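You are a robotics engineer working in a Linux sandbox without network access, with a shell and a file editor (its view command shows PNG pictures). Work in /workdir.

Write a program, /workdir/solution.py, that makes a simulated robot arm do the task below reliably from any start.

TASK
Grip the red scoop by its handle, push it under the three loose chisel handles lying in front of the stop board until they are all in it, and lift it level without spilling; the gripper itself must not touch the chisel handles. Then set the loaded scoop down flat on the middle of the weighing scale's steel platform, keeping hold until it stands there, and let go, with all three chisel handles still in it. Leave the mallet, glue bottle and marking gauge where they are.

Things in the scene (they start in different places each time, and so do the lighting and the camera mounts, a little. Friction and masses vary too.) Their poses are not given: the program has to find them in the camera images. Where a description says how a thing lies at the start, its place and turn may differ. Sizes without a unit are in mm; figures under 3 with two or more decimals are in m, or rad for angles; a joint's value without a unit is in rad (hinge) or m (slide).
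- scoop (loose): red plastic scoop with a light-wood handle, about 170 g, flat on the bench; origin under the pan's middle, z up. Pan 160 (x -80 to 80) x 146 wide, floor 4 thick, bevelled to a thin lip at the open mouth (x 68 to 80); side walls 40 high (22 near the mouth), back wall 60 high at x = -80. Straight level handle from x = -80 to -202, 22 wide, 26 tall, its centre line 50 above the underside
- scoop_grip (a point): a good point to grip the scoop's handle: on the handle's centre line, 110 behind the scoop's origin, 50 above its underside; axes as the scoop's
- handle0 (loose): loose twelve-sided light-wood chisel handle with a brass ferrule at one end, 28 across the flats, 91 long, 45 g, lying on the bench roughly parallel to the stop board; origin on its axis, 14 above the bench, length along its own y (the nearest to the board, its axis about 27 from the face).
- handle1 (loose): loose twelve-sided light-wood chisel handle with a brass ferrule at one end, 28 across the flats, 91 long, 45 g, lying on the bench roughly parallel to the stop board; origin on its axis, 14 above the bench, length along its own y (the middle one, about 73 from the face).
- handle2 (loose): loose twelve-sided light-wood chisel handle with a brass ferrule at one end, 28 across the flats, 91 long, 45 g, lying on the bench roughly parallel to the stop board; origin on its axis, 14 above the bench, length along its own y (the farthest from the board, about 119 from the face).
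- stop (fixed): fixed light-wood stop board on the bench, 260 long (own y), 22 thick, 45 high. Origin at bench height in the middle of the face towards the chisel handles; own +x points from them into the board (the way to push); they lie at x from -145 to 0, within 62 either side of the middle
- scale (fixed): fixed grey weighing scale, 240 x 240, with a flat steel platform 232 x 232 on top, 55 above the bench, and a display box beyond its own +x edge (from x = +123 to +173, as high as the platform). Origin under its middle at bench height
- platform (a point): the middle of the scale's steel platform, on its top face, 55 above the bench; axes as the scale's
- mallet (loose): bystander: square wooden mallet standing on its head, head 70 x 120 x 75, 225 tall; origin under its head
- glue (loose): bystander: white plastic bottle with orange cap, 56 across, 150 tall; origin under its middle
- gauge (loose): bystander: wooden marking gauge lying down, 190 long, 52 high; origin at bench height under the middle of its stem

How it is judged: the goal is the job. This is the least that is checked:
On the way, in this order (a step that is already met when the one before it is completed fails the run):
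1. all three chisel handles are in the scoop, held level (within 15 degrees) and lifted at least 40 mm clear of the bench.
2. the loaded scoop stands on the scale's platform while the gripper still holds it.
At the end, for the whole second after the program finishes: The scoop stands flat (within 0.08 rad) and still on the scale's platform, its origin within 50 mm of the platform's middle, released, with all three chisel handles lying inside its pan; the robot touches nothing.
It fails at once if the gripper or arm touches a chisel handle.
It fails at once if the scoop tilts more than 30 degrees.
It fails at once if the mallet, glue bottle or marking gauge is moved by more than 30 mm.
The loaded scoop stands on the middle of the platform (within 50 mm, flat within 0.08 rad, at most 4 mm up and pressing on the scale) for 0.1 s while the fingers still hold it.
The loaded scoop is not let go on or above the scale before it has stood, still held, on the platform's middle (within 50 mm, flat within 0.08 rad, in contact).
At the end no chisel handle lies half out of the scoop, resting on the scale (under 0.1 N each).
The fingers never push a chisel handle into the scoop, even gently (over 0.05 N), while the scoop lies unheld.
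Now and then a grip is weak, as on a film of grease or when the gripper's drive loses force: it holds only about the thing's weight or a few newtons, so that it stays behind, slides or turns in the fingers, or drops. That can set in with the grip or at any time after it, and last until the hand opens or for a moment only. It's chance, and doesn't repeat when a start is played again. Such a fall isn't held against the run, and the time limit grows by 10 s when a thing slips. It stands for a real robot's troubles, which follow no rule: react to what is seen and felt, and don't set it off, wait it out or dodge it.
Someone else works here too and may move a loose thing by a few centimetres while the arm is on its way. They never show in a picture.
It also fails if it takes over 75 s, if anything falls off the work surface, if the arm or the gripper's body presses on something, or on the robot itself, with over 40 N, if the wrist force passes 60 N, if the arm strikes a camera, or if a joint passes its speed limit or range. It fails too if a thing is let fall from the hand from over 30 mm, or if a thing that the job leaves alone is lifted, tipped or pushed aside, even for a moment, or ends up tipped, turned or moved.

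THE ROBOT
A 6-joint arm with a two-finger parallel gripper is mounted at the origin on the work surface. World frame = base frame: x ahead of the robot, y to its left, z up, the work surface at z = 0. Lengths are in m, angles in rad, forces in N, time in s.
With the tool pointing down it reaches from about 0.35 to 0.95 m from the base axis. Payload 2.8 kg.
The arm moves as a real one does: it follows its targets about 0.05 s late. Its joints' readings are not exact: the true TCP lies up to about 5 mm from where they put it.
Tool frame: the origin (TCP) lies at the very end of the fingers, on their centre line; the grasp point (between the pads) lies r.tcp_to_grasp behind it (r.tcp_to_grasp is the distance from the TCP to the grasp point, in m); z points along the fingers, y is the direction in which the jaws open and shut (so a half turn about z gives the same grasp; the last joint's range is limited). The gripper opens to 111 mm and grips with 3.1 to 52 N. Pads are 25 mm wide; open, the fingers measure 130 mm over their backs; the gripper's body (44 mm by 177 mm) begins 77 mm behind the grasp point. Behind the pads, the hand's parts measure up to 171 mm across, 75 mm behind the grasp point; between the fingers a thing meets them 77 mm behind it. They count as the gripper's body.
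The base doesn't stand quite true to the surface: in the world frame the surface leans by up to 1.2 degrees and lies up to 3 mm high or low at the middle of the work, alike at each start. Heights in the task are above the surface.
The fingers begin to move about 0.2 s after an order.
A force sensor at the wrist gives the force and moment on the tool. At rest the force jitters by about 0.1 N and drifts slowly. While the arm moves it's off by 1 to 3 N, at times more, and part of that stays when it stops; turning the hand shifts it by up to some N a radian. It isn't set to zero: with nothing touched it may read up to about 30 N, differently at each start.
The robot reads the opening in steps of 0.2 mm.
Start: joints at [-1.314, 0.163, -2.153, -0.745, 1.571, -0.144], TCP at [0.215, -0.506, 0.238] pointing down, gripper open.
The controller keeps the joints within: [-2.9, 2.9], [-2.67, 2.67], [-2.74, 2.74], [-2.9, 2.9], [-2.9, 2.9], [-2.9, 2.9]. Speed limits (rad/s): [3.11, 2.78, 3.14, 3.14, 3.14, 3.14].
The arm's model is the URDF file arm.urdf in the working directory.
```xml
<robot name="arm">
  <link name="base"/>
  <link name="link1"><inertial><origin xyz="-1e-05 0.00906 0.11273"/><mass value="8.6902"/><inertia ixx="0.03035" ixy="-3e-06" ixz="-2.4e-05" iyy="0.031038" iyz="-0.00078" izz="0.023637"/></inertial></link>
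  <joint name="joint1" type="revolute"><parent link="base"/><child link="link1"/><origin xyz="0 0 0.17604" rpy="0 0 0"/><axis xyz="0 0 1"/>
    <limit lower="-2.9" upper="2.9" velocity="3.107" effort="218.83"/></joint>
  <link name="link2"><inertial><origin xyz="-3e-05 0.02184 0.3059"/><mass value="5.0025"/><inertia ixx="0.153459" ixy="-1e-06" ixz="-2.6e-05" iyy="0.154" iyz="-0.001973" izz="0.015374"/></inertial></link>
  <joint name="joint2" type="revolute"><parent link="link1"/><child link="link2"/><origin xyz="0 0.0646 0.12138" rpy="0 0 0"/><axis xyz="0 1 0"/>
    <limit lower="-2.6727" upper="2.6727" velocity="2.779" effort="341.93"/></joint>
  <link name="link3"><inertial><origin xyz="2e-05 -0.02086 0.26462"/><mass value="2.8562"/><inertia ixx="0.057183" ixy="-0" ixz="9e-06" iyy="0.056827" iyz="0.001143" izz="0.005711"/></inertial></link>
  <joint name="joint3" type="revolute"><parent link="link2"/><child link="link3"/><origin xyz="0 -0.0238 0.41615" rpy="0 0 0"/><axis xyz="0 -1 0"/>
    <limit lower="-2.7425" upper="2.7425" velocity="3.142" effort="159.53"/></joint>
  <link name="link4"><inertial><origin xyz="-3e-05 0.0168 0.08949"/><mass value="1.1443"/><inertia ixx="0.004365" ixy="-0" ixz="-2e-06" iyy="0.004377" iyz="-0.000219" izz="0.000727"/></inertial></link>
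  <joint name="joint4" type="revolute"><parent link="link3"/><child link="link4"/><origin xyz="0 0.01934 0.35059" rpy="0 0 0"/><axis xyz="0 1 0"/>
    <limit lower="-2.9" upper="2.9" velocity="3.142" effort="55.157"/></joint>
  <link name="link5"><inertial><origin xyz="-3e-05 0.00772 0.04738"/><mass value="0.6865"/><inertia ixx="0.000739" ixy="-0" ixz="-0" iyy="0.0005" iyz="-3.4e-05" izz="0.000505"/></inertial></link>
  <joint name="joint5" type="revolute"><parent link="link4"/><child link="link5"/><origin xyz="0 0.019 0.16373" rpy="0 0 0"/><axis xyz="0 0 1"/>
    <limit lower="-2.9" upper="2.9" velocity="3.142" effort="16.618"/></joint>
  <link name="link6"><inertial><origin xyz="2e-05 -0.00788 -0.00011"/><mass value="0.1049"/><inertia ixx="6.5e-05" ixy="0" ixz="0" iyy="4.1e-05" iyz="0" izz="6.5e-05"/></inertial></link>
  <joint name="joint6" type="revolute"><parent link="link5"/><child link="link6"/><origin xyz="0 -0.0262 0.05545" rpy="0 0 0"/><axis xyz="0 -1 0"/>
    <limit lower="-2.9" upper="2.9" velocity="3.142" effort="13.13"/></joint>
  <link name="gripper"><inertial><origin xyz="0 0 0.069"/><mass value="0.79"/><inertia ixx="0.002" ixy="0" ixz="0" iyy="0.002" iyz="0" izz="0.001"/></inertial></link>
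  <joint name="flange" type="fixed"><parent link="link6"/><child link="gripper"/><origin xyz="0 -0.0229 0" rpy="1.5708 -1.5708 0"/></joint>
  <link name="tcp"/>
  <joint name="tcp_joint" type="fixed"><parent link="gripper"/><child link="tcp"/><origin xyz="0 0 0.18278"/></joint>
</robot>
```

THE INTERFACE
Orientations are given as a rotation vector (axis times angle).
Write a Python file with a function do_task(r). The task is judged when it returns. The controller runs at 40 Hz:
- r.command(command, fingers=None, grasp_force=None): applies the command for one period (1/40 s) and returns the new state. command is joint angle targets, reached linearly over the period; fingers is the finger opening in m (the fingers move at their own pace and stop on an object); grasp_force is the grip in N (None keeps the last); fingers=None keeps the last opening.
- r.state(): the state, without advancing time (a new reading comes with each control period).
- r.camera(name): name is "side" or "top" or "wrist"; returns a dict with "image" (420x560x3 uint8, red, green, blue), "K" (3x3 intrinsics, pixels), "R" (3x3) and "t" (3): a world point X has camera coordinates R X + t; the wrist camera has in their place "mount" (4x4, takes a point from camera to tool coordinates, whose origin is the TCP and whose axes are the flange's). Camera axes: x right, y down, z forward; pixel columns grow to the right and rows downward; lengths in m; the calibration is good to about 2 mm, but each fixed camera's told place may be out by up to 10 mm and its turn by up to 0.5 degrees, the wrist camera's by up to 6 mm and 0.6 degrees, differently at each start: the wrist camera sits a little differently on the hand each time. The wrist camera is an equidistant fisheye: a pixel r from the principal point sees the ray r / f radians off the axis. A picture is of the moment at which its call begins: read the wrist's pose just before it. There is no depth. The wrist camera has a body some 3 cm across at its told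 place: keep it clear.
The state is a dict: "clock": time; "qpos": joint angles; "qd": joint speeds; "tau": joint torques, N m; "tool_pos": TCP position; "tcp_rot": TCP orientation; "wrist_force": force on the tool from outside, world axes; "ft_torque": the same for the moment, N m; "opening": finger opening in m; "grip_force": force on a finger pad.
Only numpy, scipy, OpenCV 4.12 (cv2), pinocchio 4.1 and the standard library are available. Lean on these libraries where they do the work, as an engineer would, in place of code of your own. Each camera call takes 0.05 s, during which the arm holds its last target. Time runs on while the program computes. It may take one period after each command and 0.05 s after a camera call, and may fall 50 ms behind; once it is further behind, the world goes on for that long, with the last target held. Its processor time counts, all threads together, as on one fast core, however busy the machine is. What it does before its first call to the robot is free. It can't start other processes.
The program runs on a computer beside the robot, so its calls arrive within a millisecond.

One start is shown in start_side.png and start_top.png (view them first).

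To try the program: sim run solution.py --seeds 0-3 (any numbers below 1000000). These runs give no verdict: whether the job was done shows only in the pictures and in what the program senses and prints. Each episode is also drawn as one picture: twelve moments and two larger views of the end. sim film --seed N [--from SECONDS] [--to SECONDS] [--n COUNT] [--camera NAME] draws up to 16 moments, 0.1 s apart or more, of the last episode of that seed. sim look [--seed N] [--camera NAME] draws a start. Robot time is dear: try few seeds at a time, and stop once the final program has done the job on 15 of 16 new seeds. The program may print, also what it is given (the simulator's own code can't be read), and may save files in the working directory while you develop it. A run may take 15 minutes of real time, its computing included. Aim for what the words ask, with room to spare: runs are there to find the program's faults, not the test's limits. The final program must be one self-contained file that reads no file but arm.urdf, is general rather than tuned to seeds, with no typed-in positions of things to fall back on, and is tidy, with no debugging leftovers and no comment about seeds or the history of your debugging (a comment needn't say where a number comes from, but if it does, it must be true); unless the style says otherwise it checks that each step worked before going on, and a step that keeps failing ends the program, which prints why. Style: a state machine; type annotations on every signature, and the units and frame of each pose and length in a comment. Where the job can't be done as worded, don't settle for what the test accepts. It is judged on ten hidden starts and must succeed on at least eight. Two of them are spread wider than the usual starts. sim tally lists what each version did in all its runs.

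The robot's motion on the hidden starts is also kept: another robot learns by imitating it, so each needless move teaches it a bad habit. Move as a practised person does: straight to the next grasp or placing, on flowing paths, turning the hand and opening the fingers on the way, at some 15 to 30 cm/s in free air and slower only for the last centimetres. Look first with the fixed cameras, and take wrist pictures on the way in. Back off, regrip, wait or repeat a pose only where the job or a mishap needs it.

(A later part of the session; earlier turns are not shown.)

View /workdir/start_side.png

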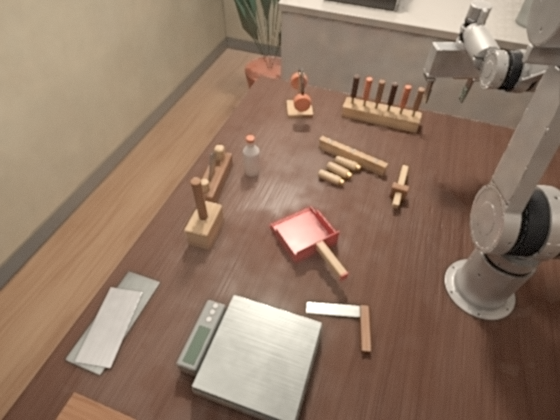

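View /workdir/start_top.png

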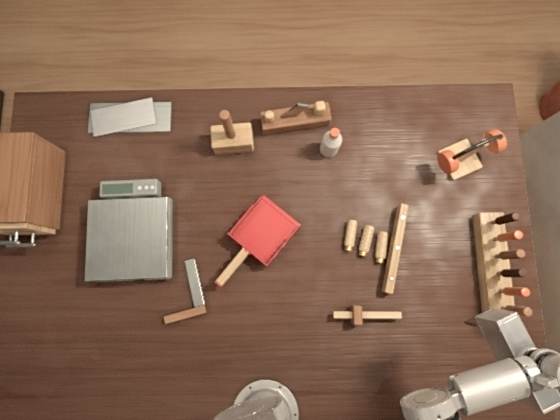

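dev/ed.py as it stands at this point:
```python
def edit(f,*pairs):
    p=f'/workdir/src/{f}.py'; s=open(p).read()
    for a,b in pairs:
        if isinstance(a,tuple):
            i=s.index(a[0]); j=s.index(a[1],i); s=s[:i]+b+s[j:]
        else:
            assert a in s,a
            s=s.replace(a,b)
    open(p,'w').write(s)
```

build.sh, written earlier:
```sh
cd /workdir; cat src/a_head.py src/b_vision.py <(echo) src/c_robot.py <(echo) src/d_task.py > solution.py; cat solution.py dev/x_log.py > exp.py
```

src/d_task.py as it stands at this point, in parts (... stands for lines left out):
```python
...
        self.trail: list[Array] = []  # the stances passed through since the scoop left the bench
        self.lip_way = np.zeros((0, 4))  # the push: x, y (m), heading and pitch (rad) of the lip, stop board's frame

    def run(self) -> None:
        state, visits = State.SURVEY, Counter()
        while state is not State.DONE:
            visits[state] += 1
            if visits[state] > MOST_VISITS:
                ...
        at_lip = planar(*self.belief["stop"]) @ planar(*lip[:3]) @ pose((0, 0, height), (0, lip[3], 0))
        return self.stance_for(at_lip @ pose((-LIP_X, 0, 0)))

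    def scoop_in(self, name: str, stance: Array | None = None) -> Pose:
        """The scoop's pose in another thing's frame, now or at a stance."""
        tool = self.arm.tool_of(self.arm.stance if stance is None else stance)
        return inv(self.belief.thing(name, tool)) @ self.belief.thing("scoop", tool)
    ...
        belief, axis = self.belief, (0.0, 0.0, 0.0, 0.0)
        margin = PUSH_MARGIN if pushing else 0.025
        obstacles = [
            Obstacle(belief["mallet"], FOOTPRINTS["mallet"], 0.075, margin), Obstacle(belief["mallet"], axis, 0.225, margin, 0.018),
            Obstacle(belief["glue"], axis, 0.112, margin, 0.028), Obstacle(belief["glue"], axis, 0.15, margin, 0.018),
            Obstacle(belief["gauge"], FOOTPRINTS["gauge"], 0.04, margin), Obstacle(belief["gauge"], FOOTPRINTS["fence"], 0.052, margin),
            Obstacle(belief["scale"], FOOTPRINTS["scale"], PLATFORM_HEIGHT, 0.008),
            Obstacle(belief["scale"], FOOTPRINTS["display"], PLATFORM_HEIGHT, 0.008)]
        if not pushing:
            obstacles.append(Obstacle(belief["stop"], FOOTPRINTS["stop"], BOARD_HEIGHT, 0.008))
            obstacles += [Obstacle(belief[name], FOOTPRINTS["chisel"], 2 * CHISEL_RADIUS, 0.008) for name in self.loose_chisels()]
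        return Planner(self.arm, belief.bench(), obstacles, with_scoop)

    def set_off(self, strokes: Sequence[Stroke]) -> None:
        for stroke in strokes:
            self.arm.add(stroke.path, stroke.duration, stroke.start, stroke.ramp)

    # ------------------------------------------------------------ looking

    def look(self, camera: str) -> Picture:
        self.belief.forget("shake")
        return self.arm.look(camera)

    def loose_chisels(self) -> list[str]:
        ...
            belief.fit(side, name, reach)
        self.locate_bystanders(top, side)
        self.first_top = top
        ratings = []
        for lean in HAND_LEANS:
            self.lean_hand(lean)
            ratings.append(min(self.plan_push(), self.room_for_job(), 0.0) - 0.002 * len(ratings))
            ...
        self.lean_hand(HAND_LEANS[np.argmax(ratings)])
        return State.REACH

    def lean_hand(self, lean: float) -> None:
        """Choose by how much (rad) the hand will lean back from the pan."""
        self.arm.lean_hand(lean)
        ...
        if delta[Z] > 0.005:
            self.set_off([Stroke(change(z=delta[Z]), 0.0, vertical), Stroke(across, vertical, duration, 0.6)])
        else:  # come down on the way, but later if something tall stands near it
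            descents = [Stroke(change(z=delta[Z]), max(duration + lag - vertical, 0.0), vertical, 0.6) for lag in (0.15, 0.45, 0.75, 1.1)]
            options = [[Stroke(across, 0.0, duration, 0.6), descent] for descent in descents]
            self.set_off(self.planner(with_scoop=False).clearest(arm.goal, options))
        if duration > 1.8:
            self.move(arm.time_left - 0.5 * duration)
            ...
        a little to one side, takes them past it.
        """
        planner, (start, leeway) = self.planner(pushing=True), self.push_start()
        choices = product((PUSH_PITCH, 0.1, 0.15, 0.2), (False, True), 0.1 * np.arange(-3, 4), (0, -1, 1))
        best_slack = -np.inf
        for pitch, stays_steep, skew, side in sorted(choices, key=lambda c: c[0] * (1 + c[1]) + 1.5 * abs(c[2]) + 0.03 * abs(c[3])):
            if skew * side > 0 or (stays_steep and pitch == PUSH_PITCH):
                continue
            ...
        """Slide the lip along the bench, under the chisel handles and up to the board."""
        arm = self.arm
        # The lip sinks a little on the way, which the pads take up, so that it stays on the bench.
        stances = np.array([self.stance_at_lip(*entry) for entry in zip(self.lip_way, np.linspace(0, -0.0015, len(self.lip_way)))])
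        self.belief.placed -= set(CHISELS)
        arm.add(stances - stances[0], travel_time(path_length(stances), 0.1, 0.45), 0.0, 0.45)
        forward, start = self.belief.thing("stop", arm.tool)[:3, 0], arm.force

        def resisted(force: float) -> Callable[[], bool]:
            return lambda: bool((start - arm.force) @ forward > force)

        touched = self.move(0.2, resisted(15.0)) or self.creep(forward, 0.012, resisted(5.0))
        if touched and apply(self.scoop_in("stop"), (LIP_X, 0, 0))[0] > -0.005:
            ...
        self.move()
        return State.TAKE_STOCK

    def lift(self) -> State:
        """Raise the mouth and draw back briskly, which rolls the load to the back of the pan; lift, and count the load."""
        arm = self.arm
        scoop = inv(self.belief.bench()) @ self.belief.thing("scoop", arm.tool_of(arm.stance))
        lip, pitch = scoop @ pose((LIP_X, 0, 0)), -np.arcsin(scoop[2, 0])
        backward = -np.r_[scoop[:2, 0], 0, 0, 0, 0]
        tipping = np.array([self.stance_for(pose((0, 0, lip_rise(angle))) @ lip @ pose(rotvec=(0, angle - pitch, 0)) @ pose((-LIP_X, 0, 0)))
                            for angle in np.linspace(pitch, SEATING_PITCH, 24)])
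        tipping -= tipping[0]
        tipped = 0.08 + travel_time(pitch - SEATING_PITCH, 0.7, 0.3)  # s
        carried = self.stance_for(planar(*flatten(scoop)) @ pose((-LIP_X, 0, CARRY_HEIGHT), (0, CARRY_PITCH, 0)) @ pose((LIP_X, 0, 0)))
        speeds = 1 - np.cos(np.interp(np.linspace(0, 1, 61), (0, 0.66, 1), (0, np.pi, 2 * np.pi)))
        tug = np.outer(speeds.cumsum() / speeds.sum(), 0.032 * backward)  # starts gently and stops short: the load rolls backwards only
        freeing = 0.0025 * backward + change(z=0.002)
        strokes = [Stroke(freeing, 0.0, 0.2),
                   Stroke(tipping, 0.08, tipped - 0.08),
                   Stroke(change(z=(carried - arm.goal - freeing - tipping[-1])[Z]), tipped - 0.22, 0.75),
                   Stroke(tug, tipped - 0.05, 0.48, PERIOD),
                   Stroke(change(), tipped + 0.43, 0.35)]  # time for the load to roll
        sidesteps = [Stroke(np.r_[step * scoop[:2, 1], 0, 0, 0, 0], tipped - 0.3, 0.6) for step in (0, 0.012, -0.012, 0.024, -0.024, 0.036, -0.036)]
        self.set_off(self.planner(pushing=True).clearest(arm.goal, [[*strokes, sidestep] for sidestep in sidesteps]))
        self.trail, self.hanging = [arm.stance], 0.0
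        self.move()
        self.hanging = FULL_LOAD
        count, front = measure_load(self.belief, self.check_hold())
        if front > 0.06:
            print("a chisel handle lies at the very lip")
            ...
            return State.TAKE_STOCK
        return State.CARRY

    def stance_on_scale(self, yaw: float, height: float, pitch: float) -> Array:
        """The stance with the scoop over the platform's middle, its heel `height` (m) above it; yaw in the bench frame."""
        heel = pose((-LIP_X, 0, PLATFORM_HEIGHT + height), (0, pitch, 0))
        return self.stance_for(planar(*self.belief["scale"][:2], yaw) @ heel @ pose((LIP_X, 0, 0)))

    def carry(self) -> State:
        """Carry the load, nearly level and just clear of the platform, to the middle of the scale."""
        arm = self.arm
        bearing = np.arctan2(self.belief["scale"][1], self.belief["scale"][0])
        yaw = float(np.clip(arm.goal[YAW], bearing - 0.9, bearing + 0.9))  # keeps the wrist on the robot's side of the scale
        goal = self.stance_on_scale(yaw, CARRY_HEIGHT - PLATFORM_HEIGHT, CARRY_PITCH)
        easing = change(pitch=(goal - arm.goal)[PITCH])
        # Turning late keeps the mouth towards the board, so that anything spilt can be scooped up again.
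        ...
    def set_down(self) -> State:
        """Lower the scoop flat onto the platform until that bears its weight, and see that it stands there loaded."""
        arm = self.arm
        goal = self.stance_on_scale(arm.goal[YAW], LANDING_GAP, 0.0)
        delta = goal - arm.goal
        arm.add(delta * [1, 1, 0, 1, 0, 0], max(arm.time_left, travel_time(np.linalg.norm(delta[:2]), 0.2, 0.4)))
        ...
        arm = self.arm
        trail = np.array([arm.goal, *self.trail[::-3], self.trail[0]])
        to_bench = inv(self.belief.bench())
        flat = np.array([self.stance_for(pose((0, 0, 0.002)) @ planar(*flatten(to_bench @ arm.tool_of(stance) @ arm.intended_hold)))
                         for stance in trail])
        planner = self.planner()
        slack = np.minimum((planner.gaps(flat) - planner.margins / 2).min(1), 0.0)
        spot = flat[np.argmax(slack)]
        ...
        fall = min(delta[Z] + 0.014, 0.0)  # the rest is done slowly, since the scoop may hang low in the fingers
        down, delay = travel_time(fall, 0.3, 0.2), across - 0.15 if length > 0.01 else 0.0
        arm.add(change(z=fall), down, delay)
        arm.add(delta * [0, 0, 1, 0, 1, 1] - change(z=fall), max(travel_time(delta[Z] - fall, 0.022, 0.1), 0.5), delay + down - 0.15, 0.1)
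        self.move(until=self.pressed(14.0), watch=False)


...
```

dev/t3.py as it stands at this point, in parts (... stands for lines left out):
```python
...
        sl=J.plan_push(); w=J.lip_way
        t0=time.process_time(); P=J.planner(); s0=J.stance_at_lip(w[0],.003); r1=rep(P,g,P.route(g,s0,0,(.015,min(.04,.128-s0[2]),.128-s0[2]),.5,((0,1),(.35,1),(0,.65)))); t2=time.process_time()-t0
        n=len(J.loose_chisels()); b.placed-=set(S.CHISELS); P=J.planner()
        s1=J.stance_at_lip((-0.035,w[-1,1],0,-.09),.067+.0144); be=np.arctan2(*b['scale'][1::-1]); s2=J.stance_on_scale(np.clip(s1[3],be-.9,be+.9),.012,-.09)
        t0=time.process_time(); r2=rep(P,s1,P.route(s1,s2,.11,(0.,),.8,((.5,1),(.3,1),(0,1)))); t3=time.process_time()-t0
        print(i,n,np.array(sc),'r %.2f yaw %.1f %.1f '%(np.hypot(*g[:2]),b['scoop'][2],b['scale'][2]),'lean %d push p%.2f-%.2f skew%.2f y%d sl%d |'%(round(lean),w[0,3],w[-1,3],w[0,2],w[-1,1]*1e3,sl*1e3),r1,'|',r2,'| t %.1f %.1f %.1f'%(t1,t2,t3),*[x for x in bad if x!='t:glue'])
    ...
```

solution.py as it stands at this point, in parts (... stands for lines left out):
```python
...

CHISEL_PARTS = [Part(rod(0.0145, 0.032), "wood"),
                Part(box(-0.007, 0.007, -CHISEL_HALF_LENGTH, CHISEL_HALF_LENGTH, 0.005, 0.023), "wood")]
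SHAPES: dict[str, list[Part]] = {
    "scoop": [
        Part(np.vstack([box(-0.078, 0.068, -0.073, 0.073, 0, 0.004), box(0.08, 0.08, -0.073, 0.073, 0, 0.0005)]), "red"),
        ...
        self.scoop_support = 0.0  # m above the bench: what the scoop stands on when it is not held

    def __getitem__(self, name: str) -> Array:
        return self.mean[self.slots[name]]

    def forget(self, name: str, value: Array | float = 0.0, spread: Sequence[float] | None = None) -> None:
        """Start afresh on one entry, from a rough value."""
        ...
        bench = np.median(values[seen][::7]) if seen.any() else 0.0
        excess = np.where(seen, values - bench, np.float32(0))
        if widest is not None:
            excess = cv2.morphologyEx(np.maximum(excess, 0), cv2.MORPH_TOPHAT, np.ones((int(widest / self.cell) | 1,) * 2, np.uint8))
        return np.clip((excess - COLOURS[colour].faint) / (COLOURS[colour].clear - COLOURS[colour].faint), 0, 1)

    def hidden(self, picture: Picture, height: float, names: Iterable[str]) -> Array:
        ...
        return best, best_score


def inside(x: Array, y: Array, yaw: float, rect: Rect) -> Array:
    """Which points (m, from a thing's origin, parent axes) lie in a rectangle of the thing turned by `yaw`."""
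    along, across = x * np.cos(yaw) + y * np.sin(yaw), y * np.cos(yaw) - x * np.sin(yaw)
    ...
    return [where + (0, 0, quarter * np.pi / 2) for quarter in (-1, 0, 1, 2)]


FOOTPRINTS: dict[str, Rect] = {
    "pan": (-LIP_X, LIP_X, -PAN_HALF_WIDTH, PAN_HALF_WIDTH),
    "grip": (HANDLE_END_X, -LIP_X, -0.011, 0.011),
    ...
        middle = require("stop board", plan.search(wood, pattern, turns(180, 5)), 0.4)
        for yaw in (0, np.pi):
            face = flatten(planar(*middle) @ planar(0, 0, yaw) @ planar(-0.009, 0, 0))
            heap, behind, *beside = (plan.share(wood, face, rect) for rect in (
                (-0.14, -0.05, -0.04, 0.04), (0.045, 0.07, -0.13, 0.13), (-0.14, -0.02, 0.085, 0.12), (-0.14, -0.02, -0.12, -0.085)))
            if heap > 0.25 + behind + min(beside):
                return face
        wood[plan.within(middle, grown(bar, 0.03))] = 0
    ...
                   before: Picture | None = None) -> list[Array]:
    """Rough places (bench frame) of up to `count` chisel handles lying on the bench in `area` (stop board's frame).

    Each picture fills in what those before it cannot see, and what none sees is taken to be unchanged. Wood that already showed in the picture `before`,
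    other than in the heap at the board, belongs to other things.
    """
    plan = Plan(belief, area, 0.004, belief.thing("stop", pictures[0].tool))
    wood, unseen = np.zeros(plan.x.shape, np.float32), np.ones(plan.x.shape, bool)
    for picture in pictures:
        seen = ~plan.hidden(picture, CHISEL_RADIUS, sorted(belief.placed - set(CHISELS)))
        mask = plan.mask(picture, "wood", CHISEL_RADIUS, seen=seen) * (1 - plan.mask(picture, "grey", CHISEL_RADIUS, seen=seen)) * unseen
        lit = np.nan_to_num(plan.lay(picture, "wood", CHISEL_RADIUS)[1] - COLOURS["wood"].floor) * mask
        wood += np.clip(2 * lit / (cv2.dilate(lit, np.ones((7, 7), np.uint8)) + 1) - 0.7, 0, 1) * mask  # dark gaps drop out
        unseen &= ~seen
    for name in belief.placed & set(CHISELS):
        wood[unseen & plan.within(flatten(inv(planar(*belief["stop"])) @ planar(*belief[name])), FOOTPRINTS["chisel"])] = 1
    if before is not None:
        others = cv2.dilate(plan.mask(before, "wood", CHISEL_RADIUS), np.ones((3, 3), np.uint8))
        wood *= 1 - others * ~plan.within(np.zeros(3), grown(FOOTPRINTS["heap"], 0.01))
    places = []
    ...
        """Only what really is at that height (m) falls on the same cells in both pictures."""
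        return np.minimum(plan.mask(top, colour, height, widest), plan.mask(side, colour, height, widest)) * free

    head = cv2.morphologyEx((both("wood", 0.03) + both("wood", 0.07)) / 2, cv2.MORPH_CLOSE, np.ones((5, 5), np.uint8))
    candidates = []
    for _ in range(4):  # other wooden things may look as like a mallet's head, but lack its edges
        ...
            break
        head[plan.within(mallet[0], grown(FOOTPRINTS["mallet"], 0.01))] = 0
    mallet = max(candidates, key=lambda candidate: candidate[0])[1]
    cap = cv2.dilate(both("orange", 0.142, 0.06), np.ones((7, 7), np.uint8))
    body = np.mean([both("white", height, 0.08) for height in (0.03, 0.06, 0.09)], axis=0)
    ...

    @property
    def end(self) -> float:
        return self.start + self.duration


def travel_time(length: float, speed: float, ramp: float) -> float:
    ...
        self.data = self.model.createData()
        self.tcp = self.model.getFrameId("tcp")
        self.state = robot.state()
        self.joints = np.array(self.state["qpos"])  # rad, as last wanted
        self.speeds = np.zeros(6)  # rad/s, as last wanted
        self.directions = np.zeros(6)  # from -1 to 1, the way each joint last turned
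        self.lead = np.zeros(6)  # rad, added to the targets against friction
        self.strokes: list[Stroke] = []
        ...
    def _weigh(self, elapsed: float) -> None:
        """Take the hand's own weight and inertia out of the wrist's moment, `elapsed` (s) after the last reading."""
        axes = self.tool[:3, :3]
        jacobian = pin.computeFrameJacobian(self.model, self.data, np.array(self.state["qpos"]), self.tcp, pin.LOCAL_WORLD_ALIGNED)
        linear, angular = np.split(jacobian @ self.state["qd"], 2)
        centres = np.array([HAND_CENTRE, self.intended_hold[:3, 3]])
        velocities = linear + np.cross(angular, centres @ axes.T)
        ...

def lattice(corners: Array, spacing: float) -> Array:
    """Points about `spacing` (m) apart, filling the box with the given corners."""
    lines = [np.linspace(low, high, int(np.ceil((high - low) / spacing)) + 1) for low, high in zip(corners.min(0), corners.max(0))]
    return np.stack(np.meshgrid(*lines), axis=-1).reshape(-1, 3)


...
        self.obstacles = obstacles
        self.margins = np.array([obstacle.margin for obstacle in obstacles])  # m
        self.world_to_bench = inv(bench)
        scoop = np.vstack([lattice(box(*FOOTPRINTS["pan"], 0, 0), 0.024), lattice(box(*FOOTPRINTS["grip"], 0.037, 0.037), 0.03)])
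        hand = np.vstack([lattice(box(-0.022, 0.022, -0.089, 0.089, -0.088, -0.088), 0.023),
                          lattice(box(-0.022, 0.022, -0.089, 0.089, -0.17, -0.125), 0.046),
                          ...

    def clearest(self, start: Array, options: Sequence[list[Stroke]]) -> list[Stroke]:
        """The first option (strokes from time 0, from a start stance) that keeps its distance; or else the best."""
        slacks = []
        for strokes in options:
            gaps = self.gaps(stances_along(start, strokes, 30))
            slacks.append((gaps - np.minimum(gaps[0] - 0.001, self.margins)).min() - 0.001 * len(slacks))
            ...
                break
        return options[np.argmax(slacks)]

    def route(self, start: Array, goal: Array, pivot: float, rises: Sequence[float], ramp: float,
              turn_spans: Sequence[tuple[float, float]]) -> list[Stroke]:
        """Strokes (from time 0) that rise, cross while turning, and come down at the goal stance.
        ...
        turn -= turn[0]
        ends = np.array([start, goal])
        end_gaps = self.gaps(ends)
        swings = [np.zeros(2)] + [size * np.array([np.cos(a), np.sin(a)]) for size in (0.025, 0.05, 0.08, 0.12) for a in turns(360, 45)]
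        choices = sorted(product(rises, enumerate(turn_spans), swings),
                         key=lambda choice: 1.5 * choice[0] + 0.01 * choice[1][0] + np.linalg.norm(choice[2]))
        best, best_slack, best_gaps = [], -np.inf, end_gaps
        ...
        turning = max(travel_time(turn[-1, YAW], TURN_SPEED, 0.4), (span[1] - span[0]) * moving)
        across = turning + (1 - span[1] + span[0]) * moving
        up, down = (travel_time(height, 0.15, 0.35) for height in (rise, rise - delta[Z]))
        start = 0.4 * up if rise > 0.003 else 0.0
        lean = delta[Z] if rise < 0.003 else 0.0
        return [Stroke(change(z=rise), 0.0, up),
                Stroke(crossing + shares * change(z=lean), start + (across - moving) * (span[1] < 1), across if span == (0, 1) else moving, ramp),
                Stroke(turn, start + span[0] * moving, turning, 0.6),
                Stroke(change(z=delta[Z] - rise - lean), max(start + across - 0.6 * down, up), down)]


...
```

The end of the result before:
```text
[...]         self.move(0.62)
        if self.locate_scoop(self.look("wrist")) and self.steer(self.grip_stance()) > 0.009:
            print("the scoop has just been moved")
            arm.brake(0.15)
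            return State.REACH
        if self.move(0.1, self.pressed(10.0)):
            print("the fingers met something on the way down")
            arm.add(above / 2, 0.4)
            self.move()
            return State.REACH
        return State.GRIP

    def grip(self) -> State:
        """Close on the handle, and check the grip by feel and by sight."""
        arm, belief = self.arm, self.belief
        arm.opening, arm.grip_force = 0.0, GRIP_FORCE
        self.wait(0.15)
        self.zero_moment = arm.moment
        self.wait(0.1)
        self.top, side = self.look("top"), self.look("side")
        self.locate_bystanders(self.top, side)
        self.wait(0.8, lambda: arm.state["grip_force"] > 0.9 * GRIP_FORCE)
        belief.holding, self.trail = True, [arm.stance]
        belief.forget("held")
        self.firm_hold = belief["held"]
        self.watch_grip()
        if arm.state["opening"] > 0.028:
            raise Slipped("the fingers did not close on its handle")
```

```bash
cd /workdir; python - <<'E'
import sys; sys.path.insert(0,'dev')
from ed import edit
edit('c_robot',
(('        slacks = []\n','    def route('),'''        best, best_slack = options[0], -np.inf
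        for strokes in options:
            gaps = self.gaps(stances_along(start, strokes, 30))
            slack = (gaps - np.minimum(gaps[0] - 0.001, self.margins)).min()
            if slack >= 0:
                return strokes
            if slack > best_slack + 0.001:
                best, best_slack = strokes, slack
        return best

'''),
('''        return self.start + self.duration
''','''        """The time (s) at which it is complete."""
        return self.start + self.duration
'''),
('''        jacobian = pin.computeFrameJacobian(self.model, self.data, np.array(self.state["qpos"]), self.tcp, pin.LOCAL_WORLD_ALIGNED)
''','''        joints = np.array(self.state["qpos"])
        jacobian = pin.computeFrameJacobian(self.model, self.data, joints, self.tcp, pin.LOCAL_WORLD_ALIGNED)
'''),
('''    lines = [np.linspace(low, high, int(np.ceil((high - low) / spacing)) + 1) for low, high in zip(corners.min(0), corners.max(0))]
''','''    lines = [np.linspace(side.min(), side.max(), int(np.ceil(np.ptp(side) / spacing)) + 1) for side in corners.T]
'''),
(('        scoop = np.vstack([lattice','    def gaps('),'''        # Points on the scoop (m, its own frame), and on the open fingers, the hand and its camera (m, tool frame).
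        scoop = np.vstack([lattice(box(*FOOTPRINTS["pan"], 0, 0), 0.024), lattice(box(*FOOTPRINTS["grip"], 0.037, 0.037), 0.03)])
        fingers = lattice(box(-0.013, 0.013, -0.042, 0.042, -0.04, 0.0), 0.03)
        hand = np.vstack([lattice(box(-0.022, 0.022, -0.089, 0.089, -0.088, -0.088), 0.023),
                          lattice(box(-0.022, 0.022, -0.089, 0.089, -0.17, -0.125), 0.046),
                          box(-0.018, 0.018, -0.05, 0.05, -0.075, -0.075),
                          lattice(box(-0.045, 0.045, -0.045, 0.045, -0.25, -0.19), 0.046),
                          box(0.06, 0.095, -0.026, 0.008, -0.18, -0.145)])
        lowest = scoop - GRIP_POINT if with_scoop else apply(arm.tool_to_stance, fingers)
        self.points = np.vstack([lowest, apply(arm.tool_to_stance, hand)])  # m, stance frame

'''),
('''        swings = [np.zeros(2)] + [size * np.array([np.cos(a), np.sin(a)]) for size in (0.025, 0.05, 0.08, 0.12) for a in turns(360, 45)]
''','''        swings = [np.zeros(2)] + [size * np.array([np.cos(angle), np.sin(angle)])
                                  for size, angle in product((0.025, 0.05, 0.08, 0.12), turns(360, 45))]
'''),
(('        start = 0.4 * up if rise','def NOTHING') if False else '''        lean = delta[Z] if rise < 0.003 else 0.0
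''','''        slope = delta[Z] if rise < 0.003 else 0.0  # m: without a rise, the height changes along the crossing
        lag = across - moving if span[1] < 1 else 0.0  # s by which the crossing waits for an early turn
'''),
('Stroke(crossing + shares * change(z=lean), start + (across - moving) * (span[1] < 1), across if span == (0, 1) else moving, ramp),','Stroke(crossing + shares * change(z=slope), start + lag, across if span == (0, 1) else moving, ramp),'),
('delta[Z] - rise - lean','delta[Z] - rise - slope'),
)
edit('b_vision',
('''        return self.mean[self.slots[name]]
''','''        """A copy of one entry's mean."""
        return self.mean[self.slots[name]]
'''),
('''            excess = cv2.morphologyEx(np.maximum(excess, 0), cv2.MORPH_TOPHAT, np.ones((int(widest / self.cell) | 1,) * 2, np.uint8))
''','''            excess = cv2.morphologyEx(np.maximum(excess, 0), cv2.MORPH_TOPHAT, block(int(widest / self.cell) | 1))
'''),
('np.ones((7, 7), np.uint8)','block(7)'),('np.ones((3, 3), np.uint8)','block(3)'),('np.ones((5, 5), np.uint8)','block(5)'),
('''def inside(''','''def block(size: int) -> Array:
    """A square of `size` cells, for morphology."""
    return np.ones((size, size), np.uint8)


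def inside('''),
('''            heap, behind, *beside = (plan.share(wood, face, rect) for rect in (
                (-0.14, -0.05, -0.04, 0.04), (0.045, 0.07, -0.13, 0.13), (-0.14, -0.02, 0.085, 0.12), (-0.14, -0.02, -0.12, -0.085)))
''','''            heap, behind = (plan.share(wood, face, rect) for rect in ((-0.14, -0.05, -0.04, 0.04), (0.045, 0.07, -0.13, 0.13)))
            beside = [plan.share(wood, face, (-0.14, -0.02, y, y + 0.035)) for y in (-0.12, 0.085)]
'''),
('''        mask = plan.mask(picture, "wood", CHISEL_RADIUS, seen=seen) * (1 - plan.mask(picture, "grey", CHISEL_RADIUS, seen=seen)) * unseen
''','''        yellow, grey = (plan.mask(picture, colour, CHISEL_RADIUS, seen=seen) for colour in ("wood", "grey"))
        mask = yellow * (1 - grey) * unseen
'''),
('''    Each picture fills in what those before it cannot see, and what none sees is taken to be unchanged. Wood that already showed in the picture `before`,
    other than in the heap at the board, belongs to other things.''','''    Each picture fills in what those before it cannot see, and what none sees is taken to be unchanged.
    Wood that already showed in the picture `before`, other than in the heap at the board, belongs to other things.'''),
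('''FOOTPRINTS: dict[str, Rect] = {''','''FOOTPRINTS: dict[str, Rect] = {  # m, each in its thing's own frame; "heap" is where the chisel handles start, by the board'''),
('''SHAPES: dict[str, list[Part]] = {''','''SHAPES: dict[str, list[Part]] = {  # m, each in its own frame'''),
)
edit('d_task',
('''    def run(self) -> None:
''','''    def run(self) -> None:
        """Step through the states until the job is done; a slip in any of them leads to RECOVER."""
'''),
('''    def set_off(self, strokes: Sequence[Stroke]) -> None:
''','''    def set_off(self, strokes: Sequence[Stroke]) -> None:
        """Start some strokes, counting their times from now."""
'''),
('''    def look(self, camera: str) -> Picture:
''','''    def look(self, camera: str) -> Picture:
        """Take a picture with the named camera."""
'''),
('''        def resisted(force: float) -> Callable[[], bool]:
''','''        def resisted(force: float) -> Callable[[], bool]:
            """A test of whether something pushes back with more than `force` (N)."""
'''),
('''        def rate(''','''        def rate(''') if False else ('''            Obstacle(belief["mallet"], FOOTPRINTS["mallet"], 0.075, margin), Obstacle(belief["mallet"], axis, 0.225, margin, 0.018),
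            Obstacle(belief["glue"], axis, 0.112, margin, 0.028), Obstacle(belief["glue"], axis, 0.15, margin, 0.018),
            Obstacle(belief["gauge"], FOOTPRINTS["gauge"], 0.04, margin), Obstacle(belief["gauge"], FOOTPRINTS["fence"], 0.052, margin),
''','''            Obstacle(belief["mallet"], FOOTPRINTS["mallet"], 0.075, margin),
            Obstacle(belief["mallet"], axis, 0.225, margin, 0.018),
            Obstacle(belief["glue"], axis, 0.112, margin, 0.028),
            Obstacle(belief["glue"], axis, 0.15, margin, 0.018),
            Obstacle(belief["gauge"], FOOTPRINTS["gauge"], 0.04, margin),
            Obstacle(belief["gauge"], FOOTPRINTS["fence"], 0.052, margin),
'''),
('''    def scoop_in(self, name: str, stance: Array | None = None) -> Pose:
        """The scoop's pose in another thing's frame, now or at a stance."""''','''    def scoop_in(self, name: str, stance: Array | None = None) -> Pose:
        """The scoop's pose (m) in another thing's frame, now or at a stance."""'''),
(('        ratings = []\n','    def lean_hand'),'''        self.choose_lean()
        return State.REACH

    def choose_lean(self) -> None:
        """Lean the hand back as far as the arm's room and the things beside the push allow."""
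        best, best_slack = HAND_LEANS[0], -np.inf
        for lean in HAND_LEANS:
            self.lean_hand(lean)
            slack = min(self.plan_push(), self.room_for_job(), 0.0)
            if slack > best_slack + 0.002:
                best, best_slack = lean, slack
            if best_slack > -0.002:
                break
        self.lean_hand(best)

'''),
('''            descents = [Stroke(change(z=delta[Z]), max(duration + lag - vertical, 0.0), vertical, 0.6) for lag in (0.15, 0.45, 0.75, 1.1)]
            options = [[Stroke(across, 0.0, duration, 0.6), descent] for descent in descents]
''','''            starts = [max(duration + lag - vertical, 0.0) for lag in (0.15, 0.45, 0.75, 1.1)]
            options = [[Stroke(across, 0.0, duration, 0.6), Stroke(change(z=delta[Z]), at, vertical, 0.6)] for at in starts]
'''),
('''        choices = product((PUSH_PITCH, 0.1, 0.15, 0.2), (False, True), 0.1 * np.arange(-3, 4), (0, -1, 1))
''','''        choices = sorted(product((PUSH_PITCH, 0.1, 0.15, 0.2), (False, True), 0.1 * np.arange(-3, 4), (0, -1, 1)),
                         key=lambda choice: choice[0] * (1 + choice[1]) + 1.5 * abs(choice[2]) + 0.03 * abs(choice[3]))
'''),
('sorted(choices, key=lambda c: c[0] * (1 + c[1]) + 1.5 * abs(c[2]) + 0.03 * abs(c[3]))','choices'),
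('''        stances = np.array([self.stance_at_lip(*entry) for entry in zip(self.lip_way, np.linspace(0, -0.0015, len(self.lip_way)))])
''','''        heights = np.linspace(0, -0.0015, len(self.lip_way))
        stances = np.array([self.stance_at_lip(lip, height) for lip, height in zip(self.lip_way, heights)])
'''),
(('    def lift(self)','        self.trail, self.hanging = [arm.stance], 0.0'),'''    def lift(self) -> State:
        """Raise the mouth, lift and draw back with a tug, which rolls the load to the back of the pan; then count the load."""
        arm = self.arm
        scoop = inv(self.belief.bench()) @ self.belief.thing("scoop", arm.tool_of(arm.stance))  # bench frame
        lip, pitch = scoop @ pose((LIP_X, 0, 0)), -np.arcsin(scoop[2, 0])
        backward, leftward = -np.r_[scoop[:2, 0], 0, 0, 0, 0], np.r_[scoop[:2, 1], 0, 0, 0, 0]
        # The lip stays as low as it can while the pan tips, so that the board holds in the foremost chisel handle.
        lips = [pose((0, 0, lip_rise(angle))) @ lip @ pose(rotvec=(0, angle - pitch, 0))
                for angle in np.linspace(pitch, SEATING_PITCH, 24)]
        tipping = np.array([self.stance_for(lip @ pose((-LIP_X, 0, 0))) for lip in lips])
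        tipping -= tipping[0]
        tipped = 0.08 + travel_time(pitch - SEATING_PITCH, 0.7, 0.3)  # s
        carried = self.stance_over(flatten(scoop), CARRY_HEIGHT, CARRY_PITCH)
        # The tug starts gently and stops short, so that the load only rolls backwards.
        speeds = 1 - np.cos(np.interp(np.linspace(0, 1, 61), (0, 0.66, 1), (0, np.pi, 2 * np.pi)))
        tug = np.outer(speeds.cumsum() / speeds.sum(), 0.032 * backward)
        freeing = 0.0025 * backward + change(z=0.002)
        strokes = [Stroke(freeing, 0.0, 0.2),
                   Stroke(tipping, 0.08, tipped - 0.08),
                   Stroke(change(z=(carried - arm.goal - freeing - tipping[-1])[Z]), tipped - 0.22, 0.75),
                   Stroke(tug, tipped - 0.05, 0.48, PERIOD),
                   Stroke(change(), tipped + 0.43, 0.35)]  # time for the load to roll
        sidesteps = [Stroke(step * leftward, tipped - 0.3, 0.6) for step in (0, 0.012, -0.012, 0.024, -0.024, 0.036, -0.036)]
        self.set_off(self.planner(pushing=True).clearest(arm.goal, [[*strokes, sidestep] for sidestep in sidesteps]))
'''),
(('    def stance_on_scale(','    def carry('),''),
('''    def scoop_in(''','''    def stance_over(self, where: Sequence[float], height: float, pitch: float) -> Array:
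        """The stance with the pan over x, y, yaw (bench frame), pitched (rad) about its heel `height` (m) above the bench."""
        return self.stance_for(planar(*where) @ pose((-LIP_X, 0, height), (0, pitch, 0)) @ pose((LIP_X, 0, 0)))

    def scoop_in('''),
('self.stance_on_scale(yaw, CARRY_HEIGHT - PLATFORM_HEIGHT, CARRY_PITCH)','self.stance_over((*self.belief["scale"][:2], yaw), CARRY_HEIGHT, CARRY_PITCH)'),
('self.stance_on_scale(arm.goal[YAW], LANDING_GAP, 0.0)','self.stance_over((*self.belief["scale"][:2], arm.goal[YAW]), PLATFORM_HEIGHT + LANDING_GAP, 0.0)'),
('''        flat = np.array([self.stance_for(pose((0, 0, 0.002)) @ planar(*flatten(to_bench @ arm.tool_of(stance) @ arm.intended_hold)))
                         for stance in trail])
''','''        places = [flatten(to_bench @ arm.tool_of(stance) @ arm.intended_hold) for stance in trail]
        flat = np.array([self.stance_over(where, 0.002, 0.0) for where in places])
'''),
('''        arm.add(delta * [0, 0, 1, 0, 1, 1] - change(z=fall), max(travel_time(delta[Z] - fall, 0.022, 0.1), 0.5), delay + down - 0.15, 0.1)
''','''        settling = delta * [0, 0, 1, 0, 1, 1] - change(z=fall)
        arm.add(settling, max(travel_time(settling[Z], 0.022, 0.1), 0.5), delay + down - 0.15, 0.1)
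'''),
)
s=open('dev/t3.py').read().replace("J.stance_on_scale(np.clip(s1[3],be-.9,be+.9),.012,-.09)","J.stance_over((*b['scale'][:2],np.clip(s1[3],be-.9,be+.9)),.067,-.09)"); open('dev/t3.py','w').write(s)
E
bash dev/build.sh; awk 'length>130{print FILENAME":"FNR": "length}' src/*; OMP_NUM_THREADS=1 python dev/t3.py "[7,28,3]"; sed -n '/    def take_stock/,$p' src/d_task.py
```

```text
7 3 [0.83 0.87 0.65 0.17 0.36] r 0.60 yaw -0.2 0.0  lean 12 push p0.04-0.04 skew0.00 y-9 sl0 | v0.25 T2.5 rise25 sw0 by26 oth12 room99 | v0.31 T3.4 rise0 sw25 by24 oth12 room166 | t 2.3 0.0 0.0
28 3 [0.69 0.47 0.68 0.07 0.27] r 0.54 yaw -1.0 0.2  lean 19 push p0.20-0.20 skew0.30 y-7 sl-5 | v0.26 T2.1 rise56 sw0 by7 oth14 room99 | v0.30 T3.7 rise0 sw0 by21 oth12 room97 | t 2.8 0.0 0.0
3 3 [0.72 0.85 0.69 0.15 0.29] r 0.51 yaw -0.8 0.1  lean 25 push p0.04-0.04 skew0.00 y-2 sl47 | v0.12 T1.4 rise25 sw24 by95 oth9 room56 | v0.29 T2.9 rise0 sw0 by83 oth11 room59 | t 0.7 0.0 0.0
    def take_stock(self) -> State:
        """See how many chisel handles are in the pan and where the others lie, and choose what to do about them."""
        wrist = self.check_hold()
        top, self.top = self.top or self.look("top"), None
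        missing = len(CHISELS) - measure_load(self.belief, wrist)[0]
        if missing <= 0:
            self.belief.placed -= set(CHISELS)
            return State.LIFT
        self.locate_chisels([top, wrist], grown(FOOTPRINTS["heap"], 0.06), missing)
        if len(self.loose_chisels()) < missing:
            self.locate_chisels([top, wrist], (-0.75, 0.02, -0.45, 0.45), missing)
        for name in ("mallet", "glue"):
            self.belief.fit(wrist, name, 8)
        if self.plan_push() < 0.001 - PUSH_MARGIN:
            raise Failure("there is no room for the scoop behind the chisel handles")
        return State.LINE_UP

    def plan_push(self) -> float:
        """Choose the plainest way to the board that passes the other things; returns the gap less that wanted (m).

        A steeper scoop lifts its handle and the hand over what stands behind; one that starts askew, or runs
        a little to one side, takes them past it.
        """
        planner, (start, leeway) = self.planner(pushing=True), self.push_start()
        choices = sorted(product((PUSH_PITCH, 0.1, 0.15, 0.2), (False, True), 0.1 * np.arange(-3, 4), (0, -1, 1)),
                         key=lambda choice: choice[0] * (1 + choice[1]) + 1.5 * abs(choice[2]) + 0.03 * abs(choice[3]))
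        best_slack = -np.inf
        for pitch, stays_steep, skew, side in choices:
            if skew * side > 0 or (stays_steep and pitch == PUSH_PITCH):
                continue
            shift = side * max(leeway - 0.02 * abs(skew), 0.0)  # a skewed lip itself rolls the chisel handles to one side
            way = way_to_board(start + (0, shift, 0), pitch, pitch if stays_steep else PUSH_PITCH, skew)
            slack = float((planner.gaps(self.push_stances(way, 3)) - planner.margins).min())
            if slack > best_slack + 0.001 or slack >= 0:
                self.lip_way, best_slack = way, slack
            if slack >= 0:
                break
        return best_slack

    def push_stances(self, way: Array, step: int) -> Array:
        """The stances at every `step`th row of the lip's way, and of the tipping back that follows it."""
        tipping = [self.stance_at_lip((*way[-1, :3], pitch), lip_rise(pitch)) for pitch in (0.0, SEATING_PITCH)]
        return np.array([self.stance_at_lip(lip) for lip in way[::step]] + tipping)

    def push_start(self) -> tuple[Array, float]:
        """Where the lip should start (x, y, heading; board's frame) to take in as many loose chisel handles as it can.

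        Also how far (m) it may run to either side of that, with them still between the pan's walls.
        """
        lip_pose = self.scoop_in("stop") @ pose((LIP_X, 0, 0))
        lip, on_bench = flatten(lip_pose), lip_pose[2, 3] < 0.01
        if not self.loose_chisels():  # the missing ones can only lie under the scoop or across its lip
            if lip[0] < -0.3 or abs(lip[1]) > 0.12 or abs(lip[2]) > 0.3:
                raise Failure("a chisel handle cannot be found")
            return lip if on_bench else np.array([lip[0] - 0.12, lip[1], 0.0]), 0.0
        chisels = [inv(planar(*self.belief["stop"])) @ planar(*self.belief[name]) for name in self.loose_chisels()]
        x, _, yaw = np.transpose([flatten(chisel) for chisel in chisels])
        turned = planar(0, 0, np.clip(yaw.mean(), -0.6, 0.6) if x.max() < -0.2 else 0.0)
        x, y, yaw = np.transpose([flatten(inv(turned) @ chisel) for chisel in chisels])
        group = max((y[(y >= low) & (y <= low + 0.046)] for low in y), key=len)
        middle = (group.min() + group.max()) / 2
        backs = x - CHISEL_RADIUS - CHISEL_HALF_LENGTH * np.abs(np.sin(yaw))
        hindmost = np.argmin(np.where(np.abs(y - middle) < PAN_HALF_WIDTH + CHISEL_HALF_LENGTH, backs, np.inf))
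        start = turned @ planar(backs[hindmost] - RUN_UP, middle, 0)
        ahead, aside, askew = flatten(inv(start) @ planar(*lip))
        in_line = on_bench and -0.1 < ahead < 0.03 and abs(aside) < 0.006 and abs(askew) < 0.03
        return (lip, 0.0) if in_line else (flatten(start), max(0.02 - np.ptp(group) / 2, 0.0))

    def line_up(self) -> State:
        """Swing the scoop round behind the loose chisel handles, and bring its lip down onto the bench."""
        arm = self.arm
        start = self.stance_at_lip(self.lip_way[0], LANDING_GAP)
        near = np.linalg.norm((start - arm.goal)[:2]) < 0.012 and abs((start - arm.goal)[YAW]) < 0.06
        headroom = HIGHEST_GRIP - max(start[Z], arm.goal[Z])
        rises = (0.0,) if near else (0.015, min(0.04, headroom), headroom) if arm.goal[Z] - start[Z] < 0.02 else (0.0, 0.012)
        self.set_off(self.planner().route(arm.goal, start, 0.0, rises, 0.5, ((0, 1), (0.35, 1), (0, 0.65))))
        if arm.time_left > 1.2:
            self.move(arm.time_left - 0.45)
            self.check_hold()
            self.hanging = EMPTY_LOAD
        self.move(0.35)
        self.check_hold()
        self.steer(self.stance_at_lip(self.lip_way[0], LANDING_GAP))
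        self.hanging = 0.0
        if not self.creep(-self.belief.bench()[:3, 2], LANDING_GAP + 0.007, self.borne(0.16, 8.0)):
            raise Slipped("its lip did not meet the bench")
        return State.PUSH

    def push(self) -> State:
        """Slide the lip along the bench, under the chisel handles and up to the board."""
        arm = self.arm
        # The lip sinks a little on the way, which the pads take up, so that it stays on the bench.
        heights = np.linspace(0, -0.0015, len(self.lip_way))
        stances = np.array([self.stance_at_lip(lip, height) for lip, height in zip(self.lip_way, heights)])
        self.belief.placed -= set(CHISELS)
        arm.add(stances - stances[0], travel_time(path_length(stances), 0.1, 0.45), 0.0, 0.45)
        forward, start = self.belief.thing("stop", arm.tool)[:3, 0], arm.force

        def resisted(force: float) -> Callable[[], bool]:
            """A test of whether something pushes back with more than `force` (N)."""
            return lambda: bool((start - arm.force) @ forward > force)

        touched = self.move(0.2, resisted(15.0)) or self.creep(forward, 0.012, resisted(5.0))
        if touched and apply(self.scoop_in("stop"), (LIP_X, 0, 0))[0] > -0.005:
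            return State.LIFT
        print("the lip was held up short of the board" if touched else "the lip did not meet the board")
        arm.add(np.r_[-0.015 * forward, 0, 0, 0], 0.4)
        self.move()
        return State.TAKE_STOCK

    def lift(self) -> State:
        """Raise the mouth, lift and draw back with a tug, which rolls the load to the back of the pan; then count the load."""
        arm = self.arm
        scoop = inv(self.belief.bench()) @ self.belief.thing("scoop", arm.tool_of(arm.stance))  # bench frame
        lip, pitch = scoop @ pose((LIP_X, 0, 0)), -np.arcsin(scoop[2, 0])
        backward, leftward = -np.r_[scoop[:2, 0], 0, 0, 0, 0], np.r_[scoop[:2, 1], 0, 0, 0, 0]
        # The lip stays as low as it can while the pan tips, so that the board holds in the foremost chisel handle.
        lips = [pose((0, 0, lip_rise(angle))) @ lip @ pose(rotvec=(0, angle - pitch, 0))
                for angle in np.linspace(pitch, SEATING_PITCH, 24)]
        tipping = np.array([self.stance_for(lip @ pose((-LIP_X, 0, 0))) for lip in lips])
        tipping -= tipping[0]
        tipped = 0.08 + travel_time(pitch - SEATING_PITCH, 0.7, 0.3)  # s
        carried = self.stance_over(flatten(scoop), CARRY_HEIGHT, CARRY_PITCH)
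        # The tug starts gently and stops short, so that the load only rolls backwards.
        speeds = 1 - np.cos(np.interp(np.linspace(0, 1, 61), (0, 0.66, 1), (0, np.pi, 2 * np.pi)))
        tug = np.outer(speeds.cumsum() / speeds.sum(), 0.032 * backward)
        freeing = 0.0025 * backward + change(z=0.002)
        strokes = [Stroke(freeing, 0.0, 0.2),
                   Stroke(tipping, 0.08, tipped - 0.08),
                   Stroke(change(z=(carried - arm.goal - freeing - tipping[-1])[Z]), tipped - 0.22, 0.75),
                   Stroke(tug, tipped - 0.05, 0.48, PERIOD),
                   Stroke(change(), tipped + 0.43, 0.35)]  # time for the load to roll
        sidesteps = [Stroke(step * leftward, tipped - 0.3, 0.6) for step in (0, 0.012, -0.012, 0.024, -0.024, 0.036, -0.036)]
        self.set_off(self.planner(pushing=True).clearest(arm.goal, [[*strokes, sidestep] for sidestep in sidesteps]))
        self.trail, self.hanging = [arm.stance], 0.0
        self.move()
        self.hanging = FULL_LOAD
        count, front = measure_load(self.belief, self.check_hold())
        if front > 0.06:
            print("a chisel handle lies at the very lip")
            arm.add(tug, 0.42, 0.0, PERIOD)
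            arm.add(change(), 0.9)
            self.move()
            count, front = measure_load(self.belief, self.check_hold())
        if count < len(CHISELS):
            print(f"only {count} chisel handles are in the scoop")
            self.hanging = 0.0
            return State.TAKE_STOCK
        return State.CARRY

    def carry(self) -> State:
        """Carry the load, nearly level and just clear of the platform, to the middle of the scale."""
        arm = self.arm
        bearing = np.arctan2(self.belief["scale"][1], self.belief["scale"][0])
        yaw = float(np.clip(arm.goal[YAW], bearing - 0.9, bearing + 0.9))  # keeps the wrist on the robot's side of the scale
        goal = self.stance_over((*self.belief["scale"][:2], yaw), CARRY_HEIGHT, CARRY_PITCH)
        easing = change(pitch=(goal - arm.goal)[PITCH])
        # Turning late keeps the mouth towards the board, so that anything spilt can be scooped up again.
        self.set_off(self.planner().route(arm.goal + easing, goal, -GRIP_POINT[0], (0.0,), 0.8, ((0.5, 1), (0.3, 1), (0, 1))))
        arm.add(easing, 0.9)
        self.hanging = FULL_LOAD
        self.move(0.45)
        self.belief.fit(self.check_hold(), "scale", 8)
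        return State.SET_DOWN

    def set_down(self) -> State:
        """Lower the scoop flat onto the platform until that bears its weight, and see that it stands there loaded."""
        arm = self.arm
        goal = self.stance_over((*self.belief["scale"][:2], arm.goal[YAW]), PLATFORM_HEIGHT + LANDING_GAP, 0.0)
        delta = goal - arm.goal
        arm.add(delta * [1, 1, 0, 1, 0, 0], max(arm.time_left, travel_time(np.linalg.norm(delta[:2]), 0.2, 0.4)))
        arm.add(delta * [0, 0, 1, 0, 1, 1], 0.7, max(arm.time_left - 0.45, 0))
        self.hanging = 0.0
        if self.move(0.15, self.pressed(15.0), watch=False):
            print("the scoop met the platform early")
        borne = self.borne(0.3, 5.5)
        arm.add(change(z=-LANDING_GAP - 0.007), 0.01 / CREEP_SPEED + 0.1, 0.0, 0.1)
        touched = self.move(until=borne, watch=False)
        self.wait(0.1)
        rests = borne(0.4) or not touched  # a weak grip lets the hand sink past the handle without feeling much
        wrist = self.look("wrist")
        self.belief.loosen("held", 2 * np.array(SLIP_SPREAD))
        seen = self.belief.fit(wrist, "scoop", 20, 0.5)
        standing = self.scoop_in("scale")
        placed = np.linalg.norm(standing[:2, 3]) < 0.03 and abs(standing[2, 3] - PLATFORM_HEIGHT) < 0.006
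        if arm.state["opening"] < EMPTY_OPENING:
            raise Slipped("it slid out of the fingers")
        if not (seen and rests and placed and standing[2, 2] > np.cos(0.04)):
            print("the scoop does not yet stand flat on the middle of the platform")
            arm.add(change(z=0.006), 0.3)
            self.move(watch=False)
            return State.SET_DOWN
        if measure_load(self.belief, wrist)[0] < len(CHISELS):
            print("a chisel handle was lost on the way")
            self.let_go(PLATFORM_HEIGHT)
            return State.GRIP
        return State.RELEASE

    def let_go(self, support: float) -> None:
        """Open the fingers, leaving the scoop on a surface `support` (m) above the bench."""
        belief = self.belief
        belief.forget("scoop", flatten(inv(belief.bench()) @ belief.thing("scoop", self.arm.tool)))
        belief.holding, belief.scoop_support = False, support
        self.arm.opening = OPENING
        self.wait(1.0, lambda: self.arm.state["opening"] > 0.036)
        if self.arm.state["opening"] <= 0.036:
            raise Failure("the fingers do not open")

    def release(self) -> State:
        """Let go, lift the hand clear, and see that the loaded scoop stays on the platform."""
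        self.let_go(PLATFORM_HEIGHT)
        self.arm.add(change(z=0.07), 0.7)
        self.move()
        wrist = self.look("wrist")
        if not self.locate_scoop(wrist):
            raise Failure("the scoop does not stand on the platform after letting go")
        if np.linalg.norm(self.scoop_in("scale")[:2, 3]) > 0.04 or measure_load(self.belief, wrist)[0] < len(CHISELS):
            print("the scoop has moved or lost some of its load")
            return State.REACH
        return State.DONE

    def recover(self) -> State:
        """After a slip: go on if the grip is firm again and the load is safe; else put the scoop down and grip it afresh."""
        arm = self.arm
        loaded, self.hanging = self.hanging == FULL_LOAD, 0.0
        arm.brake(0.2)
        front = self.catch() if loaded else None
        if front is not None:
            return State.LIFT if front > 0.04 else State.CARRY
        self.hanging = 0.0
        if arm.state["opening"] > EMPTY_OPENING:
            self.belief.forget("held")
            self.firm_hold = self.belief["held"]
            if np.abs(apply(self.scoop_in("scale", arm.goal), (-LIP_X, 0, 0))[:2]).max() < 0.12:
                return State.SET_DOWN
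            self.lay_down()
        self.move(watch=False)
        self.let_go(PLATFORM_HEIGHT if np.abs(self.scoop_in("scale")[:2, 3]).max() < 0.116 else 0.0)
        if not self.locate_scoop(self.look("wrist")):
            return State.REACH
        offset = inv(arm.tool_of(self.grip_stance())) @ arm.tool_of(arm.goal)
        if abs(offset[1, 3]) > 0.01 or np.linalg.norm(offset[:3, 3]) > 0.03:
            return State.REACH
        self.aim_at_grip(0.0)
        return State.REACH if self.move(0.1, self.pressed(10.0)) else State.GRIP

    def catch(self) -> float | None:
        """If the grip is back, learn how the scoop now sits and raise its mouth again.

        Returns how far forward the load reaches (m, scoop frame), or None if the scoop must be put down.
        """
        arm, belief = self.arm, self.belief
        before = np.median(self.loads)
        self.wait(5 * PERIOD)
        if arm.state["grip_force"] < 0.8 * GRIP_FORCE or before - np.median(list(self.loads)[-3:]) > FULL_LOAD / 2:
            return None
        wrist = self.look("wrist")
        sags = [self.firm_hold + (0, 0, 0, 0, sag, 0) for sag in (0.05, 0.18, 0.31)]
        for hold in sags:
            belief.forget("held", hold)
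            belief.loosen("held", SLIP_SPREAD)
            if belief.fit(wrist, "scoop", 14, 0.7):
                break
        else:
            return None
        forward, _, up, _, pitch, _ = belief["held"]
        if abs(forward) > 0.02 or abs(up) > 0.012 or pitch > 0.35:
            return None
        self.firm_hold = belief["held"]
        righting = change(pitch=min(CARRY_PITCH - pitch - arm.goal[PITCH], 0.0))
        if arm.room([arm.goal + righting]) < -0.015:
            return None
        arm.add(righting, 0.3)
        arm.add(change(), 0.5)
        self.move()
        self.hanging = FULL_LOAD
        count, front = measure_load(belief, self.check_hold())
        return front if count >= len(CHISELS) else None

    def lay_down(self) -> None:
        """Lower the slipping scoop onto the bench, going back along its trail as far as needed to find room."""
        arm = self.arm
        trail = np.array([arm.goal, *self.trail[::-3], self.trail[0]])
        to_bench = inv(self.belief.bench())
        places = [flatten(to_bench @ arm.tool_of(stance) @ arm.intended_hold) for stance in trail]
        flat = np.array([self.stance_over(where, 0.002, 0.0) for where in places])
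        planner = self.planner()
        slack = np.minimum((planner.gaps(flat) - planner.margins / 2).min(1), 0.0)
        spot = flat[np.argmax(slack)]
        delta = spot - arm.goal
        length = np.linalg.norm(delta[:2])
        across = travel_time(length, 0.3, 0.25)
        arm.add(delta * [1, 1, 0, 1, 0, 0], across, 0.0, 0.25)
        fall = min(delta[Z] + 0.014, 0.0)  # the rest is done slowly, since the scoop may hang low in the fingers
        down, delay = travel_time(fall, 0.3, 0.2), across - 0.15 if length > 0.01 else 0.0
        arm.add(change(z=fall), down, delay)
        settling = delta * [0, 0, 1, 0, 1, 1] - change(z=fall)
        arm.add(settling, max(travel_time(settling[Z], 0.022, 0.1), 0.5), delay + down - 0.15, 0.1)
        self.move(until=self.pressed(14.0), watch=False)


def arc(start: Array, goal: Array, count: int) -> Array:
    """Changes of stance that swing round the robot's base from `start` to `goal`, all but the height."""
    shares = np.linspace(0, 1, count)
    path = np.outer(shares, (goal - start) * [1, 1, 0, 1, 1, 1])
    first, last = complex(*start[:2]), complex(*goal[:2])
    spiral = first * (last / first) ** shares - first
    path[:, X], path[:, Y] = spiral.real, spiral.imag
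    return path


def lip_rise(pitch: float) -> float:
    """How high (m) the lip must be for the heel to clear the bench at a pitch (rad)."""
    return 0.088 * (np.hypot(pitch, 0.05) - pitch)


def way_to_board(start: Array, first_pitch: float, last_pitch: float, skew: float) -> Array:
    """The lip's way from `start` (x, y, heading), at first turned by `skew` (rad), to just short of the board.

    Rows of x, y (m), heading and pitch (rad) in the board's frame. The lip meets the board squarely.
    """
    x = np.linspace(min(start[0] - 0.055 * abs(skew), -0.006), -0.004, 40)
    straight_x = max(x[0] + 0.001, -0.11)  # from here on the lip runs straight
    end_y = np.clip(start[1], -0.085, 0.085) if start[0] < -0.2 else start[1]
    curve = CubicHermiteSpline([x[0], straight_x], [start[1], end_y], [np.tan(start[2]) if x[0] < -0.13 else 0.0, 0.0])
    along = np.minimum(x, straight_x)
    settled_x = max(x[0] + 0.001, -0.04)  # and by here it has its last heading and pitch
    unsettled = 0.5 + 0.5 * np.cos(np.interp(x, (max(x[0], min(-0.15, x[0] / 2)), settled_x), (0, np.pi)))
    return np.column_stack([x, curve(along), np.arctan(curve(along, 1)) + skew * unsettled,
                            last_pitch + (first_pitch - last_pitch) * unsettled])


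def do_task(r: Any) -> None:
    """Do the job with the robot `r`; if a step keeps failing, say why and stop."""
    try:
        Job(r).run()
    except Failure as reason:
        print(f"Stopped: {reason}")
```

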